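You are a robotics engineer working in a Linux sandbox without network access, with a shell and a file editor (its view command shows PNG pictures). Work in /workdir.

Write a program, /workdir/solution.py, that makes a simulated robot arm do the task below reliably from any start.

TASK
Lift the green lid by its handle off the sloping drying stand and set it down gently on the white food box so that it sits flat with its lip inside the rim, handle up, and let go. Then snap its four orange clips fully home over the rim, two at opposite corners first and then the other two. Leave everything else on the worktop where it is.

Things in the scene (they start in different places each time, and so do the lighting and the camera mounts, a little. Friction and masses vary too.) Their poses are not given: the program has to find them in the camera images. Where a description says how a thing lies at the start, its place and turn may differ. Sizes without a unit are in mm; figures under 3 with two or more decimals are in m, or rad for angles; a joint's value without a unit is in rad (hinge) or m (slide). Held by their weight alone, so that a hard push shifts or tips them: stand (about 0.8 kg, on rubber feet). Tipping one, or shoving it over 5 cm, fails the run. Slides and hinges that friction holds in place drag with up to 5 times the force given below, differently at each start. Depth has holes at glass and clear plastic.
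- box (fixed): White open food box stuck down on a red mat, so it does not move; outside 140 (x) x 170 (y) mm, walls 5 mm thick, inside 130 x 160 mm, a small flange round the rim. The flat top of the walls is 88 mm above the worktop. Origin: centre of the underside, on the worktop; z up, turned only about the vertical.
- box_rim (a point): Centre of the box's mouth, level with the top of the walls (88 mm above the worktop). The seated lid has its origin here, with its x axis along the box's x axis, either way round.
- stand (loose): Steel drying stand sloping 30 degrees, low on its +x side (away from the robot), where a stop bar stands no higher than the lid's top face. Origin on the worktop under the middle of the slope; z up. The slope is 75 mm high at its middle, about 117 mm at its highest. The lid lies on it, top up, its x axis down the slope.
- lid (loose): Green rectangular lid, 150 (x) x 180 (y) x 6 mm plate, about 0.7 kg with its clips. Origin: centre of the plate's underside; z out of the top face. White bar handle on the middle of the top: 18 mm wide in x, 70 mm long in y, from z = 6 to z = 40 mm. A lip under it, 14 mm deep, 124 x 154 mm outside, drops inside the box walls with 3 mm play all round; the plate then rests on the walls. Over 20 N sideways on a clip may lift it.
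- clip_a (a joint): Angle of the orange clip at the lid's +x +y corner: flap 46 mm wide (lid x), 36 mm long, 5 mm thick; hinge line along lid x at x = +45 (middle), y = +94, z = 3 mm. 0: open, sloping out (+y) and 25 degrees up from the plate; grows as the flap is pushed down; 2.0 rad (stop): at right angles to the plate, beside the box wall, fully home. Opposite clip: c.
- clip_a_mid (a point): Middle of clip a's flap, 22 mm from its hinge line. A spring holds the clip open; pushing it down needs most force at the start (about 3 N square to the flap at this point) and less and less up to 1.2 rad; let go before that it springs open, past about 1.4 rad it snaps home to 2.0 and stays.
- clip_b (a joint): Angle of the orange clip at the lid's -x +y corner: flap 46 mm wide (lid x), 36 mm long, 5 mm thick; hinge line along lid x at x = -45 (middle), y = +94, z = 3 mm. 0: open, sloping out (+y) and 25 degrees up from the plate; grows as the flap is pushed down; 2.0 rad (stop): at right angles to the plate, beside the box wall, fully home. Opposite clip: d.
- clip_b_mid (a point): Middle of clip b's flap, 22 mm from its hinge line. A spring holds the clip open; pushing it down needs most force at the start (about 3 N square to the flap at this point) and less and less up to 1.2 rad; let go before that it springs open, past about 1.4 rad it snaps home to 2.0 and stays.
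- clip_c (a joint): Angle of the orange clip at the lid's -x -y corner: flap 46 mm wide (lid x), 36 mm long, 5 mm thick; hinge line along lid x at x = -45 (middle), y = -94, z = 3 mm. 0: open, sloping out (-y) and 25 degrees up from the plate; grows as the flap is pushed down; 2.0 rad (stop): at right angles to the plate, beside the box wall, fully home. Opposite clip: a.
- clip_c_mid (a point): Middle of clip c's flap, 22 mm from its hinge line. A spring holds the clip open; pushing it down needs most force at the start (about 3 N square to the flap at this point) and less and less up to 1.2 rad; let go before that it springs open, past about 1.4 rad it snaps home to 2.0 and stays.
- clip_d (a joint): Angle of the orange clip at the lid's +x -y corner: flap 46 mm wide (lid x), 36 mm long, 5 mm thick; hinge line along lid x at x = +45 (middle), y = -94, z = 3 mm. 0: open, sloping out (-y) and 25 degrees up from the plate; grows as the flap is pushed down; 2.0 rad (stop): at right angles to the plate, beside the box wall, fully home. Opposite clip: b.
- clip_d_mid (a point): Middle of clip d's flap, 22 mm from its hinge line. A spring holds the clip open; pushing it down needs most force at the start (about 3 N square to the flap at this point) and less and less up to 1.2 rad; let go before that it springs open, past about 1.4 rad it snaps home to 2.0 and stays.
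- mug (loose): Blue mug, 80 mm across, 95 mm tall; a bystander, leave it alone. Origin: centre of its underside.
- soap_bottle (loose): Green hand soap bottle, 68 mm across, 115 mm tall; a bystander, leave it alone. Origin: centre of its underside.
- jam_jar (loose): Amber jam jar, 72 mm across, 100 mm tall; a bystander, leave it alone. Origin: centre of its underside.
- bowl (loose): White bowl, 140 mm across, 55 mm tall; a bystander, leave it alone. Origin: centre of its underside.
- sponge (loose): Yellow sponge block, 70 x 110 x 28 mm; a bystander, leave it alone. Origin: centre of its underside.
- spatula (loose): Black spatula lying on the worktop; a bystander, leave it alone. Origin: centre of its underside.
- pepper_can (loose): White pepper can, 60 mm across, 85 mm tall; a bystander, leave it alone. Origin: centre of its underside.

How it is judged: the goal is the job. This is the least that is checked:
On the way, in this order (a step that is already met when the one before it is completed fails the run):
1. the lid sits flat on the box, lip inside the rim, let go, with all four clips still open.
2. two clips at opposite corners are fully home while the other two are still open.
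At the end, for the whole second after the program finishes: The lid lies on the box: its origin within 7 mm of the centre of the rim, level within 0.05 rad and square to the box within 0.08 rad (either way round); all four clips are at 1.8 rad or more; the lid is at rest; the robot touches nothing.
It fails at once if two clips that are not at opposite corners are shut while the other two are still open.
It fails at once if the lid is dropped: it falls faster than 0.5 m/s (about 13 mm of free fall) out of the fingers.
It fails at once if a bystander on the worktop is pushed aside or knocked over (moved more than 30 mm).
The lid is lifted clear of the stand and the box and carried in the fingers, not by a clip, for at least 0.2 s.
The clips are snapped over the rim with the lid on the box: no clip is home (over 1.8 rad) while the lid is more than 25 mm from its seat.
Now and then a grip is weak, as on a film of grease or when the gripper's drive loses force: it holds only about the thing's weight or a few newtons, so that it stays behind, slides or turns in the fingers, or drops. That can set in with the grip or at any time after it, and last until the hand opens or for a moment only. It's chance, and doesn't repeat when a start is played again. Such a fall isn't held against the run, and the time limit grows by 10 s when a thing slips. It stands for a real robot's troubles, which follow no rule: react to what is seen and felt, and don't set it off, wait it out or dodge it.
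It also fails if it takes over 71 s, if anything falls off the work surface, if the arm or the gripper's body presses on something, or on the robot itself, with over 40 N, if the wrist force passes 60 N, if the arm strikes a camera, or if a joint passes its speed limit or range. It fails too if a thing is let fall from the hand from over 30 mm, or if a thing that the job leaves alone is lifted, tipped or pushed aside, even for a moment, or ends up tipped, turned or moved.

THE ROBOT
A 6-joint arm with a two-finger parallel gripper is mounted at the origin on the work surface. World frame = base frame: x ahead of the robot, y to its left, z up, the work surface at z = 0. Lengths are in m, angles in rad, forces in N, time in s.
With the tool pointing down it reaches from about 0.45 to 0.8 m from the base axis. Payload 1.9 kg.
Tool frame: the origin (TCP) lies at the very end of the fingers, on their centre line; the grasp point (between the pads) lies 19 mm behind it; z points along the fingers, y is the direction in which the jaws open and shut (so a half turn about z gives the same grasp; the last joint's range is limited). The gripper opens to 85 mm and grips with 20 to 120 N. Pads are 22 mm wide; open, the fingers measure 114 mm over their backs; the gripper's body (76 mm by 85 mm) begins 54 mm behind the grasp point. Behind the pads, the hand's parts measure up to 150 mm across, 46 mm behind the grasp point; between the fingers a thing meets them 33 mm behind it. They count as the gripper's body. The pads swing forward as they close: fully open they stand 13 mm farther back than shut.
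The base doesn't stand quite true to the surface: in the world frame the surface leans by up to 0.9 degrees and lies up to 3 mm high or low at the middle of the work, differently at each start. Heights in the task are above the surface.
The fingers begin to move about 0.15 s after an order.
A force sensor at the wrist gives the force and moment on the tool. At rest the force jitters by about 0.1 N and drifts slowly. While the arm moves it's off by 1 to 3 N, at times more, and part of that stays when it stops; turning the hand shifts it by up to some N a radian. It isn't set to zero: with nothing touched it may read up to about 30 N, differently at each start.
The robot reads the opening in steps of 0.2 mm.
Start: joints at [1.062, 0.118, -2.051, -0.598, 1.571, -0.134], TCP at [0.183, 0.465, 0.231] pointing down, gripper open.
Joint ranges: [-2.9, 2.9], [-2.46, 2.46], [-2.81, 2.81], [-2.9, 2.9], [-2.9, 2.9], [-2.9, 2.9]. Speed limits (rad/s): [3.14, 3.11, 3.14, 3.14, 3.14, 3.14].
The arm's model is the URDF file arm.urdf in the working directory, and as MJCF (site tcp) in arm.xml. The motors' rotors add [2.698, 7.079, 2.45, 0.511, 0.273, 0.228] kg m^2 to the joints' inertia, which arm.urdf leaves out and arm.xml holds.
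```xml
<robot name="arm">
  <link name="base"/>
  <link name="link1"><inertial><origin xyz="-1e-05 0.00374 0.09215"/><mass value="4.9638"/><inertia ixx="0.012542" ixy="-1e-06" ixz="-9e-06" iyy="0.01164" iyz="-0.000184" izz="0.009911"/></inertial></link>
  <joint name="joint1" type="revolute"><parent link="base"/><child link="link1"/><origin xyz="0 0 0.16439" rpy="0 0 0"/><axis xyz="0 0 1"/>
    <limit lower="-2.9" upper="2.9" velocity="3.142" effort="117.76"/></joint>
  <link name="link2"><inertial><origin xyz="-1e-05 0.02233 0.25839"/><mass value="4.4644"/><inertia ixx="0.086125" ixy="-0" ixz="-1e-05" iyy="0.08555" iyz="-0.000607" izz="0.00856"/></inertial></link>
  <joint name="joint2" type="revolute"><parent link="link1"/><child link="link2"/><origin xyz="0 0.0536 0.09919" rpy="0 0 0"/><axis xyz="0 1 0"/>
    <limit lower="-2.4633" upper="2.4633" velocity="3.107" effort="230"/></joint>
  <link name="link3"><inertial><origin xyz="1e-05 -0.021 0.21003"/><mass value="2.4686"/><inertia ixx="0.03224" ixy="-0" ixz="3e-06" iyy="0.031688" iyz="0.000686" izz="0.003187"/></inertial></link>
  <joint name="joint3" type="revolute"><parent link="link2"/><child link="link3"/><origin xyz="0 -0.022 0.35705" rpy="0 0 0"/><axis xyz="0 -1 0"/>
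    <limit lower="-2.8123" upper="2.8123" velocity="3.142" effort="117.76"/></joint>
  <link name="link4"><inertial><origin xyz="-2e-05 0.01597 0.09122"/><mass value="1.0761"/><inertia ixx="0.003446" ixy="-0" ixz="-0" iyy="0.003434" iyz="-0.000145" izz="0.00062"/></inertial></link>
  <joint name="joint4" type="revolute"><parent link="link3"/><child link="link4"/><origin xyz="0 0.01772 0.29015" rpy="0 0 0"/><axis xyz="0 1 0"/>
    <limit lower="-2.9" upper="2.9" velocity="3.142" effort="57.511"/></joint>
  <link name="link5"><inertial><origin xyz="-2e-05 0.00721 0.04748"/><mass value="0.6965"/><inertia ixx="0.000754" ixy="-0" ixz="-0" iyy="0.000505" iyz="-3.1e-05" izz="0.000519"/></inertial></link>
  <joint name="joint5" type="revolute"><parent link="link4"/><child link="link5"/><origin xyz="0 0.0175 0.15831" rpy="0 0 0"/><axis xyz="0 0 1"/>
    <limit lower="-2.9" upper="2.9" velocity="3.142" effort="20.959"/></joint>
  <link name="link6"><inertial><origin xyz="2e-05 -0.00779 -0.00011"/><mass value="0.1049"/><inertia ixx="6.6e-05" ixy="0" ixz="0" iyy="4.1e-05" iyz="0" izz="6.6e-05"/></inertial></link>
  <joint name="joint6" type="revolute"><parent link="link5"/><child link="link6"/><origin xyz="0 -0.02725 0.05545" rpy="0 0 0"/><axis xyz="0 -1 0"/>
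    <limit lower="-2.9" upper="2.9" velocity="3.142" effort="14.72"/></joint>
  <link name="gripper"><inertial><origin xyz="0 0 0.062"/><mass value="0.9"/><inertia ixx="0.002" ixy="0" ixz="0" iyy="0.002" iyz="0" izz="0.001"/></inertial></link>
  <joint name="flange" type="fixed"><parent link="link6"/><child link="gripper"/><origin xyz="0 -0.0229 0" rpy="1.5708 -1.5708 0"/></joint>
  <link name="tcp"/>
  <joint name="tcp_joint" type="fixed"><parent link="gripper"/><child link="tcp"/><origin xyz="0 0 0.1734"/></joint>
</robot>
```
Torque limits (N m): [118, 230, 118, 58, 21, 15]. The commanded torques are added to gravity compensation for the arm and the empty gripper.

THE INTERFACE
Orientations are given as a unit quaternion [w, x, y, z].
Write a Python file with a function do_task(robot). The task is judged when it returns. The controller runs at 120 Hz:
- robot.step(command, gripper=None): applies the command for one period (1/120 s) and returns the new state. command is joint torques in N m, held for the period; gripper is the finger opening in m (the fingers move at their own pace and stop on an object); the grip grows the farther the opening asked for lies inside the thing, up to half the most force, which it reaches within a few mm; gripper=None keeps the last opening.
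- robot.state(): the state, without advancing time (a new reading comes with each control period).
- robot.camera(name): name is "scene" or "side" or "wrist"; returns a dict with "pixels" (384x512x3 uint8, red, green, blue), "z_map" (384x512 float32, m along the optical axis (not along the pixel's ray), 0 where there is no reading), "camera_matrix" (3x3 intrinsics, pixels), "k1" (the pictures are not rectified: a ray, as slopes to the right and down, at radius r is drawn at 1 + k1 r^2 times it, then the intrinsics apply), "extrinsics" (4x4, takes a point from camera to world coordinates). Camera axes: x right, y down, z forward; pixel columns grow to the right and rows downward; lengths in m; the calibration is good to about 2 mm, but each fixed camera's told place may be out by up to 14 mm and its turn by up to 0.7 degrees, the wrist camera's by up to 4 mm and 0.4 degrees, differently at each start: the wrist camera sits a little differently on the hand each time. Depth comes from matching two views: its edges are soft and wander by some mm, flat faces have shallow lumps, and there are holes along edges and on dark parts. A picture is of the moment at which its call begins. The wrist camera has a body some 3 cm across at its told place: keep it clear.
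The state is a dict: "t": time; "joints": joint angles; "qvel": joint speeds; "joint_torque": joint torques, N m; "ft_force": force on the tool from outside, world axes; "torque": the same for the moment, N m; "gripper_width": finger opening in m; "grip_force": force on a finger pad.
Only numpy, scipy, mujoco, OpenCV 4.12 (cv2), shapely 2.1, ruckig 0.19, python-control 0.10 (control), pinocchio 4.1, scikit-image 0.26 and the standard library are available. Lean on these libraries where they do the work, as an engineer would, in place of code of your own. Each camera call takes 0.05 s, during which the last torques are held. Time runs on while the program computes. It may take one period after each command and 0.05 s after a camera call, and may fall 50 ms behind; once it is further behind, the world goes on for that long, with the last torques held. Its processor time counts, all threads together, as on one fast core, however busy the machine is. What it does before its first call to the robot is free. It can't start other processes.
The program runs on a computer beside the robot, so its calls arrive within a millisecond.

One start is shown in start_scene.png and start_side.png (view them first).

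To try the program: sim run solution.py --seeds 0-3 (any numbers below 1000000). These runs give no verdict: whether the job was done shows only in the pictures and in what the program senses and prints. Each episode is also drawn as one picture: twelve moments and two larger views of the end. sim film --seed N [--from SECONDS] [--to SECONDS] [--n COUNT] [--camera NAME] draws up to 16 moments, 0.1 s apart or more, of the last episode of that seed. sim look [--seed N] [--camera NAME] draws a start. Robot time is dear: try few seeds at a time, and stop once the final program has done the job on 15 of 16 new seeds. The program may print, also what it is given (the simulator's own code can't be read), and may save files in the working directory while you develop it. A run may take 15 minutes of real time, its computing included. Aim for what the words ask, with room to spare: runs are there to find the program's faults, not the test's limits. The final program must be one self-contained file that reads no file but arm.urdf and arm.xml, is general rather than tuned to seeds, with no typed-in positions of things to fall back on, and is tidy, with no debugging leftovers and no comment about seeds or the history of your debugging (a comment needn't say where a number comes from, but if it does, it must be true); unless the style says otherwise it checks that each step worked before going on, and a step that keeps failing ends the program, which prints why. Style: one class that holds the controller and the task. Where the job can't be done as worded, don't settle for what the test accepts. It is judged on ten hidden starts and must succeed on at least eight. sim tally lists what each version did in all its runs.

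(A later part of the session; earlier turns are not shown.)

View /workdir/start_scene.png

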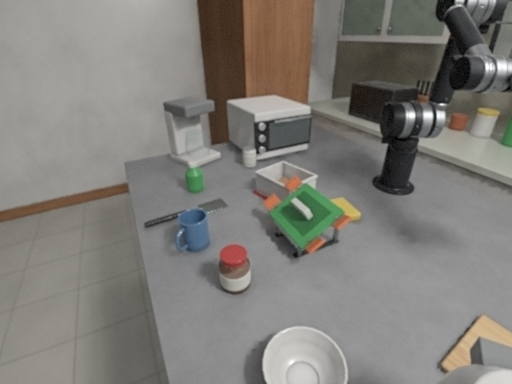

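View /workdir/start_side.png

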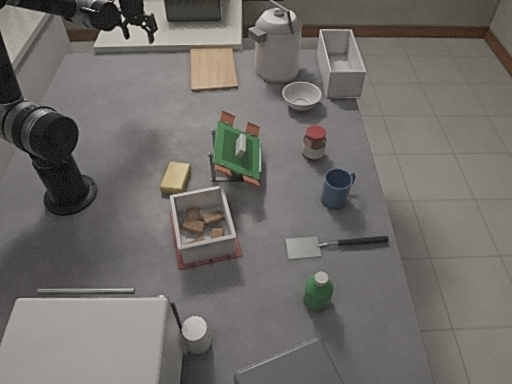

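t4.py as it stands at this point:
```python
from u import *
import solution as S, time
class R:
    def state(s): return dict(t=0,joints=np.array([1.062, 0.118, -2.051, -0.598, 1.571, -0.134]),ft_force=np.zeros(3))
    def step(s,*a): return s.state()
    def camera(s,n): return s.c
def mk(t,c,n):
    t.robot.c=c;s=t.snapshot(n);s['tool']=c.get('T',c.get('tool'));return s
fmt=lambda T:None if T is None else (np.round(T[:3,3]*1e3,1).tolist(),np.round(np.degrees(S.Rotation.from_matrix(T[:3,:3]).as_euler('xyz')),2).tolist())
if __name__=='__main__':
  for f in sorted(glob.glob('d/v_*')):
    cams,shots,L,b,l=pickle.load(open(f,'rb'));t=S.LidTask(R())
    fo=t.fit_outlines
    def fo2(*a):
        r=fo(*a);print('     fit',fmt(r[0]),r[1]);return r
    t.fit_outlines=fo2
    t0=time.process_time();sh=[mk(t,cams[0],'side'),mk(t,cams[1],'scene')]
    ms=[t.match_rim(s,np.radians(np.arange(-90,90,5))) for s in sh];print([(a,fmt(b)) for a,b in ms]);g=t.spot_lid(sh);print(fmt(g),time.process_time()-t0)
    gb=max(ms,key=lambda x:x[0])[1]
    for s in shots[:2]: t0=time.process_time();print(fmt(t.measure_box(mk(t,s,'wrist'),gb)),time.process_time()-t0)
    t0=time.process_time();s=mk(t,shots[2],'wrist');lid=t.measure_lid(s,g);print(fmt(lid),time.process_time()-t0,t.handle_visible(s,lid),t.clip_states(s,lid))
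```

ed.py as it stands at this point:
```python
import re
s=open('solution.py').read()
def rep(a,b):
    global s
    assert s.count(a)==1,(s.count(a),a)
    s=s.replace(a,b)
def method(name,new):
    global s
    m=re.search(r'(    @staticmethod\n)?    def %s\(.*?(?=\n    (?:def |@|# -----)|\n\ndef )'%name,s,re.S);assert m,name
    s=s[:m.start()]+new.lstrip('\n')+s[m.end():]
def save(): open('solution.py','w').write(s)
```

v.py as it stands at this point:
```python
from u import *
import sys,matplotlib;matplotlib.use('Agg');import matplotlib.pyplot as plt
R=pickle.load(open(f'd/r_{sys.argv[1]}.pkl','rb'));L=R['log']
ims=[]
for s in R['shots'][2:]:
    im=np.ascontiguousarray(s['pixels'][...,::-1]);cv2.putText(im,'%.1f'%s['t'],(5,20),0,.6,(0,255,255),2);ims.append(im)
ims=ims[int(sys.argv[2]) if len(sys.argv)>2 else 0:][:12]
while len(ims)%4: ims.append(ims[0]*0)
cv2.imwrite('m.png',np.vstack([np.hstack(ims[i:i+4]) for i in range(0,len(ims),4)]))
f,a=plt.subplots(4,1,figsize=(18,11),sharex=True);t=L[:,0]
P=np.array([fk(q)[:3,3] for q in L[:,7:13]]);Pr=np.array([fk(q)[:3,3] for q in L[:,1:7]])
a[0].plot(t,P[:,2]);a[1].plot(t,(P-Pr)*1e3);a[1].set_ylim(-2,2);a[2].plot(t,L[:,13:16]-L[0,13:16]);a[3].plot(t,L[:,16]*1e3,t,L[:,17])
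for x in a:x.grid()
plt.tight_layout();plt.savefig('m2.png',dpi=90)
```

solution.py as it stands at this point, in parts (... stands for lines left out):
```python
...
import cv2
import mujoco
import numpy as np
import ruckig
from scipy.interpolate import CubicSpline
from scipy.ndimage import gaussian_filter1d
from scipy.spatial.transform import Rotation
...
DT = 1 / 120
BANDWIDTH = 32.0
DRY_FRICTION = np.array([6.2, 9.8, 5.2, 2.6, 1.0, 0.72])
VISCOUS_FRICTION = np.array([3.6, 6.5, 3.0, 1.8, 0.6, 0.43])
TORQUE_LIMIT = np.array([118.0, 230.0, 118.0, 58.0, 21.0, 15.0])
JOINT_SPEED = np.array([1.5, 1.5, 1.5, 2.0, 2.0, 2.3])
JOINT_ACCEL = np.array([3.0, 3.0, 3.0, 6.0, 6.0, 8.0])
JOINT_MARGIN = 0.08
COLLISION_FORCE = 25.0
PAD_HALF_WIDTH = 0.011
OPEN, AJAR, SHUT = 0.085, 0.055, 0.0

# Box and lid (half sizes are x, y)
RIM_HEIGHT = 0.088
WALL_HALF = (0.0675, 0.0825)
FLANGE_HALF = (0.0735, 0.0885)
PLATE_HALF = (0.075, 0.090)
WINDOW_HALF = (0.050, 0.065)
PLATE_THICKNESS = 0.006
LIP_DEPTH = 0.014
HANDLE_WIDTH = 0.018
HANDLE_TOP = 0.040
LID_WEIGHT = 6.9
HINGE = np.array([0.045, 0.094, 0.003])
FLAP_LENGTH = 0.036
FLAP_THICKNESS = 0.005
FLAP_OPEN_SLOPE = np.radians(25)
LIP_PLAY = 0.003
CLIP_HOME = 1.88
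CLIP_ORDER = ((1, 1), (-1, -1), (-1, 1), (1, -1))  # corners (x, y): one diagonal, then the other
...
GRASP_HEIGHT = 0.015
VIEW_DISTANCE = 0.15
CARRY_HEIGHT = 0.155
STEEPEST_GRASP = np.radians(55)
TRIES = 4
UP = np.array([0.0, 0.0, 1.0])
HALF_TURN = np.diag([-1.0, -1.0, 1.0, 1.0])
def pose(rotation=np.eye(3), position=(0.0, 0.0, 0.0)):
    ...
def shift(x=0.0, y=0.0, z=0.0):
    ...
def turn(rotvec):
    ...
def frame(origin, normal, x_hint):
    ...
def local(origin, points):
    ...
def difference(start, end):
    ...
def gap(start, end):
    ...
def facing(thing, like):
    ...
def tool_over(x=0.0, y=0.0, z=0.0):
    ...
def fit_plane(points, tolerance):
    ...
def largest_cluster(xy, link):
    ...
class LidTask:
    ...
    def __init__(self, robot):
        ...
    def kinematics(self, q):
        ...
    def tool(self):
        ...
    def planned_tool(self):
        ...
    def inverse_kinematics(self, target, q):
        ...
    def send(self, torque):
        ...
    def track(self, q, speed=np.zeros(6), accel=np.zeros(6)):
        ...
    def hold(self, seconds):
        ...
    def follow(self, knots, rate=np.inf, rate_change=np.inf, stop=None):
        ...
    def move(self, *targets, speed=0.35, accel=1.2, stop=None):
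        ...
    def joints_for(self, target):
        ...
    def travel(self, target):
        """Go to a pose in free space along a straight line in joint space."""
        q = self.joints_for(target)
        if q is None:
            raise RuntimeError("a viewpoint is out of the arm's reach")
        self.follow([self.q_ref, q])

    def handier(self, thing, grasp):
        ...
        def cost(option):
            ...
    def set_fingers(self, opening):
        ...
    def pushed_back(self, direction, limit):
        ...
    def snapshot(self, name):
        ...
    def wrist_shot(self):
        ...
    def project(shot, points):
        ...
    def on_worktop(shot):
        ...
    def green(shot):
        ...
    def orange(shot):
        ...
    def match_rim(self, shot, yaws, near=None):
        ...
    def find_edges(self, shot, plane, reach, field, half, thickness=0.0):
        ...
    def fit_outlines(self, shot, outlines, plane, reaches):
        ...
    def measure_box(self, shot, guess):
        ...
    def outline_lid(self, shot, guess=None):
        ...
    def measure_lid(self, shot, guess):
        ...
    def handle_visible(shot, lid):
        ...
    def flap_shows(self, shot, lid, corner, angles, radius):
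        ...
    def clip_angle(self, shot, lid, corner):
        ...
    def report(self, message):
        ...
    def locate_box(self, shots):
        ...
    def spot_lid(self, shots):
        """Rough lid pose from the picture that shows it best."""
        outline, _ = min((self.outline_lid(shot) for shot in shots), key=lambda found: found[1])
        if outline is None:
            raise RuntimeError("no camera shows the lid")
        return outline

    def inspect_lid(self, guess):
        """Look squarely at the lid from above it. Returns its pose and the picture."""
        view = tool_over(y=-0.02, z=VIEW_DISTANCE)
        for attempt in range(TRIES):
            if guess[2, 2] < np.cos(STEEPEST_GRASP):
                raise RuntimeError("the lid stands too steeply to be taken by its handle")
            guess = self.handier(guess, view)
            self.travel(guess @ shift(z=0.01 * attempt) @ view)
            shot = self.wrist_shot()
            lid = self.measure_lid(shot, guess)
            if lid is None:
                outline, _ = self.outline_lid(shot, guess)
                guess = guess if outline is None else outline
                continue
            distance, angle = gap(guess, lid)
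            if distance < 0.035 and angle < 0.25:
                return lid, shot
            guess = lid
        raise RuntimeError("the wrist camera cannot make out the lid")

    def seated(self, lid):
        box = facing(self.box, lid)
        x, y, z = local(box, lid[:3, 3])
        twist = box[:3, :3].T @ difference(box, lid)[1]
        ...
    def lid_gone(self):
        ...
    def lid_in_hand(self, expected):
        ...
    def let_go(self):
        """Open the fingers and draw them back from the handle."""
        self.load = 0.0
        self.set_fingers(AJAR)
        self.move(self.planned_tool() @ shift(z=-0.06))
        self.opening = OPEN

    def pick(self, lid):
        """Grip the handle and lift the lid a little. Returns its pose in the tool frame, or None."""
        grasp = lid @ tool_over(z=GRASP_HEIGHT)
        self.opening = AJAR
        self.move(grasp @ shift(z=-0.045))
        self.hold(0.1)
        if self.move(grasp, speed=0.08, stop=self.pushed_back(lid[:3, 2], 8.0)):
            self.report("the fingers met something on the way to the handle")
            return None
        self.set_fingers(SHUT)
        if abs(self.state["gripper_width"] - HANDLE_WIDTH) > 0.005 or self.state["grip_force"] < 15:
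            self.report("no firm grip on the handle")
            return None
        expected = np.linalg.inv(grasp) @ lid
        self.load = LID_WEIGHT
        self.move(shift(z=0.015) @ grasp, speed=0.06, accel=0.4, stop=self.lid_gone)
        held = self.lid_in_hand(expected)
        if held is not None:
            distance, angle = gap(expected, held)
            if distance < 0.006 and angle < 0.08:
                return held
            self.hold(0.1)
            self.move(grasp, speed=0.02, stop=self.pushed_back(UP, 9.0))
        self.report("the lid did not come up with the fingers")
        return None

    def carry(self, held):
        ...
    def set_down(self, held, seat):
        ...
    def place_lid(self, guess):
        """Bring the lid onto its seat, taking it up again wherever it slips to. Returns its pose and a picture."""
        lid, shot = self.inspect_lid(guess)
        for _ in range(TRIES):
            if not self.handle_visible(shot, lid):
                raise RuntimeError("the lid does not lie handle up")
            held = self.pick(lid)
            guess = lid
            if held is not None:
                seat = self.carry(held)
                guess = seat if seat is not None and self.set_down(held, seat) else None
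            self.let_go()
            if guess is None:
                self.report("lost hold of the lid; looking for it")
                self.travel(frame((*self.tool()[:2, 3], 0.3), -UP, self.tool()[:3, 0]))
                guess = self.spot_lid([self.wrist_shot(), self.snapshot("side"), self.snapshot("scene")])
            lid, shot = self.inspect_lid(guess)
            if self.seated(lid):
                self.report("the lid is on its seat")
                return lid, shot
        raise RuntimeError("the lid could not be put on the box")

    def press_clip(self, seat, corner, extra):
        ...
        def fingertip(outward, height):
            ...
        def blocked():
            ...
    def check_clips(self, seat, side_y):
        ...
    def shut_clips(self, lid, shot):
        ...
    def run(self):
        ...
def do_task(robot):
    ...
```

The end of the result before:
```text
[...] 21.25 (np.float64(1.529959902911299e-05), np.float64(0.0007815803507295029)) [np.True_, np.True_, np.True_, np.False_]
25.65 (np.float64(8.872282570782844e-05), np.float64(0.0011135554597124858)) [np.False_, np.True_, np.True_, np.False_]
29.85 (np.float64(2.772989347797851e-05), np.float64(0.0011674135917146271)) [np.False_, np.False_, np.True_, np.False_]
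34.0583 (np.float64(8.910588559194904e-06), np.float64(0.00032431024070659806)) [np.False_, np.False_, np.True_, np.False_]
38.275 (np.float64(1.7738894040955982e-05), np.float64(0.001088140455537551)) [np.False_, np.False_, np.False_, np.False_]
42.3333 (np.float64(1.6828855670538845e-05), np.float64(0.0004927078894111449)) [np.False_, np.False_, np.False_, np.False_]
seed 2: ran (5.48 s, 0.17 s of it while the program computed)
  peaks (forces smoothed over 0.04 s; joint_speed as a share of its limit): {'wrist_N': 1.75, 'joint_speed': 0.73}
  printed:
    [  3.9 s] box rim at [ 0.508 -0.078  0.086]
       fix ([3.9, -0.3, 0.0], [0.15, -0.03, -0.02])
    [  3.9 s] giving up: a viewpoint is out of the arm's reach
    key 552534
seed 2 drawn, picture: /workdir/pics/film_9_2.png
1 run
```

```bash
cd /workdir; cat > t6.py <<'E'
from t4 import *
t=S.LidTask(R());t.q_ref=np.array([-.25,.25,-1.9,-.6,1.571,1.5])
for r in (.45,.5,.55,.6,.63,.66,.7):
  for yaw in (0,.4):
    lid=S.pose(S.turn([0,0,yaw])@S.turn([0,np.radians(30),0]),(r,0,.09))
    o=[]
    for z in (.015,.06,.1,.15):
        g=S.tool_over(z=z);q=t.joints_for(t.handier(lid,g)@g);o.append(None if q is None else q[1:5].round(2).tolist())
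    print(r,yaw,o)
for r in (.25,.3,.35,.4,.7,.75,.8):
    print(r,[(lambda q:None if q is None else q[1:4].round(2).tolist())(t.joints_for(S.shift(r,0,0)@S.tool_over(z=z))) for z in (.03,.24,.3)])
E
python t6.py
```

```text
0.45 0 [[0.45, -1.8, -0.16, 1.51], [0.44, -1.66, -0.0, 1.51], [0.45, -1.51, 0.14, 1.52], [0.48, -1.3, 0.31, 1.52]]
0.45 0.4 [[0.44, -1.86, -0.24, 1.36], [0.42, -1.72, -0.08, 1.37], [0.42, -1.58, 0.06, 1.37], [0.44, -1.38, 0.24, 1.38]]
0.5 0 [[0.56, -1.61, -0.07, 1.52], [0.56, -1.45, 0.08, 1.52], [0.58, -1.29, 0.22, 1.52], [0.63, -1.05, 0.41, 1.52]]
0.5 0.4 [[0.55, -1.66, -0.16, 1.36], [0.54, -1.51, 0.0, 1.37], [0.55, -1.36, 0.14, 1.37], [0.59, -1.15, 0.33, 1.38]]
0.55 0 [[0.68, -1.38, 0.03, 1.52], [0.7, -1.21, 0.19, 1.52], [0.73, -1.02, 0.34, 1.52], [0.81, -0.73, 0.56, 1.53]]
0.55 0.4 [[0.66, -1.45, -0.06, 1.36], [0.67, -1.28, 0.1, 1.37], [0.69, -1.12, 0.25, 1.37], [0.75, -0.85, 0.46, 1.38]]
0.6 0 [[0.82, -1.12, 0.15, 1.52], [0.85, -0.91, 0.33, 1.53], [0.92, -0.67, 0.51, 1.53], None]
0.6 0.4 [[0.79, -1.2, 0.06, 1.36], [0.81, -1.01, 0.23, 1.37], [0.86, -0.8, 0.4, 1.37], [0.99, -0.38, 0.68, 1.38]]
0.63 0 [[0.91, -0.94, 0.24, 1.53], [0.97, -0.68, 0.44, 1.53], [1.1, -0.3, 0.7, 1.53], None]
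0.63 0.4 [[0.88, -1.03, 0.15, 1.36], [0.92, -0.81, 0.33, 1.37], [1.0, -0.53, 0.53, 1.37], None]
0.66 0 [[1.02, -0.71, 0.36, 1.53], [1.15, -0.32, 0.63, 1.53], None, None]
0.66 0.4 [[0.98, -0.82, 0.25, 1.36], [1.05, -0.53, 0.47, 1.37], None, None]
0.7 0 [[1.31, -0.09, 0.69, 1.53], None, None, None]
0.7 0.4 [[1.17, -0.42, 0.46, 1.36], None, None, None]
0.25 [None, [-0.81, -2.54, -0.16], [-0.83, -2.33, 0.06]]
0.3 [None, [-0.57, -2.5, -0.35], [-0.63, -2.3, -0.1]]
0.35 [None, [-0.37, -2.41, -0.48], [-0.44, -2.23, -0.22]]
0.4 [[0.68, -2.61, -1.73], [-0.19, -2.31, -0.55], [-0.28, -2.14, -0.29]]
0.7 [[0.95, -1.47, -0.85], [0.62, -1.27, -0.32], [0.58, -1.13, -0.13]]
0.75 [[1.06, -1.21, -0.7], [0.77, -1.0, -0.2], [0.75, -0.83, -0.01]]
0.8 [[1.19, -0.9, -0.52], [0.96, -0.62, -0.01], [1.01, -0.33, 0.24]]
```

```bash
cd /workdir; cat > e2.py <<'E'
from ed import *
method('inspect_lid','''
    def inspect_lid(self, guess):
        """Look straight down at the lid. Returns its pose and the picture."""
        for attempt in range(TRIES):
            view = tool_over(y=-0.02, z=VIEW_DISTANCE + 0.015 * attempt)
            x_axis = np.cross(guess[:3, 1], UP)
            spot = self.handier(frame((*guess[:2, 3], max(guess[2, 3], RIM_HEIGHT)), UP, x_axis), view)
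            self.travel(spot @ view)
            shot = self.wrist_shot()
            lid = self.measure_lid(shot, guess)
            if lid is None:
                outline, _ = self.outline_lid(shot, guess)
                guess = guess if outline is None else outline
            elif np.linalg.norm(lid[:2, 3] - guess[:2, 3]) < 0.035:
                return facing(lid, spot), shot
            else:
                guess = lid
        raise RuntimeError("the wrist camera cannot make out the lid")
''')
rep('''        grasp = lid @ tool_over(z=GRASP_HEIGHT)
        self.opening = AJAR
        self.move(grasp @ shift(z=-0.045))
        self.hold(0.1)
''','''        if lid[2, 2] < np.cos(STEEPEST_GRASP):
            raise RuntimeError("the lid stands too steeply to be taken by its handle")
        grip = tool_over(z=GRASP_HEIGHT)
        lid = self.handier(lid, grip)
        standoff = lid @ grip @ shift(z=-0.04)
        if self.joints_for(standoff) is None:
            standoff = shift(z=0.035) @ lid @ grip
        self.opening = AJAR
        self.travel(standoff)
        closer = self.measure_lid(self.wrist_shot(), lid)
        if closer is not None and gap(lid, closer)[0] < 0.012:
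            lid = closer
        grasp = lid @ grip
        self.set_fingers(AJAR)
''')
rep('''        self.hold(0.1)
            self.move(grasp, speed=0.02''','''        self.hold(0.1)
            self.move(grasp, speed=0.02''')
rep("        self.move(self.planned_tool() @ shift(z=-0.06))\n","        self.move(shift(*(0.03 * (UP - self.planned_tool()[:3, 2]))) @ self.planned_tool())\n")
rep("OPEN, AJAR, SHUT = 0.085, 0.055, 0.0","OPEN, AJAR, SHUT = 0.085, 0.06, 0.0")
rep('"a viewpoint is out of the arm\'s reach"','f"the point {np.round(target[:3, 3], 2)} is out of the arm\'s reach"')
rep("0.03 * (UP -","0.025 * (UP -")
save()
E
python e2.py; cat solution.py devtail.py > dev.py; sim run dev.py --seeds 2; python v.py 552534 2
```

View /workdir/m.png

View /workdir/m2.png

```text
seed 2: ran (43.63 s, 0.17 s of it while the program computed)
  peaks (forces smoothed over 0.04 s; joint_speed as a share of its limit): {'wrist_N': 10.73, 'joint_speed': 0.73}
  printed:
    [  3.9 s] box rim at [ 0.508 -0.078  0.086]
       fix ([3.9, -0.3, 0.0], [0.15, -0.03, -0.02])
       5.2 lid/box (([-31.6, 365.7, -0.6], [-0.02, 30.08, 23.0]), 'tool/lid', [-61.2, 29.1, 144.1])
       6.4 lid/box (([31.7, -365.8, -0.6], [0.05, -30.07, 23.02]), 'tool/lid', [-0.1, 0.0, 55.3])
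       8.4 lid/box (([31.5, -366.1, 13.9], [0.13, -30.0, 22.84]), 'tool/lid', [0.2, 0.2, 15.2])
       12.3 lid/box (([0.3, -0.0, 24.1], [0.0, -0.05, 0.12]), 'tool/lid', [-0.0, 0.2, 15.2])
       14.2 lid/box (([-0.2, 0.2, 0.1], [-0.06, -0.06, -0.02]), 'tool/lid', [-0.0, 0.2, 15.2])
       16.1 lid/box (([-0.0, 0.4, 0.3], [0.01, -0.0, -0.17]), 'tool/lid', [-0.1, -22.1, 151.0])
    [ 16.1 s] the lid is on its seat
       22.7 lid/box (([-1.4, -3.2, 0.1], [0.1, -0.04, -0.68]), 'tool/lid', [0.2, 108.6, 120.0])
    [ 22.7 s] the clip at (1, 1) is not home yet (1.8400000000000007 rad)
       29.1 lid/box (([-1.4, -3.2, 0.1], [0.04, -0.03, -0.73]), 'tool/lid', [0.2, 108.5, 120.0])
    [ 29.1 s] the clip at (1, 1) is not home yet (1.8400000000000007 rad)
       35.6 lid/box (([-1.3, -3.2, 0.2], [-0.04, -0.07, -0.65]), 'tool/lid', [0.3, 108.3, 120.1])
    [ 35.6 s] the clip at (1, 1) is not home yet (1.8400000000000007 rad)
       42.1 lid/box (([-1.3, -3.2, 0.2], [-0.01, -0.09, -0.63]), 'tool/lid', [0.3, 108.4, 120.1])
    [ 42.1 s] the clip at (1, 1) is not home yet (1.8400000000000007 rad)
    [ 42.1 s] giving up: the clip at (1, 1) does not go home
    key 552534
seed 2 drawn, picture: /workdir/pics/film_10_2.png
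1 run
```

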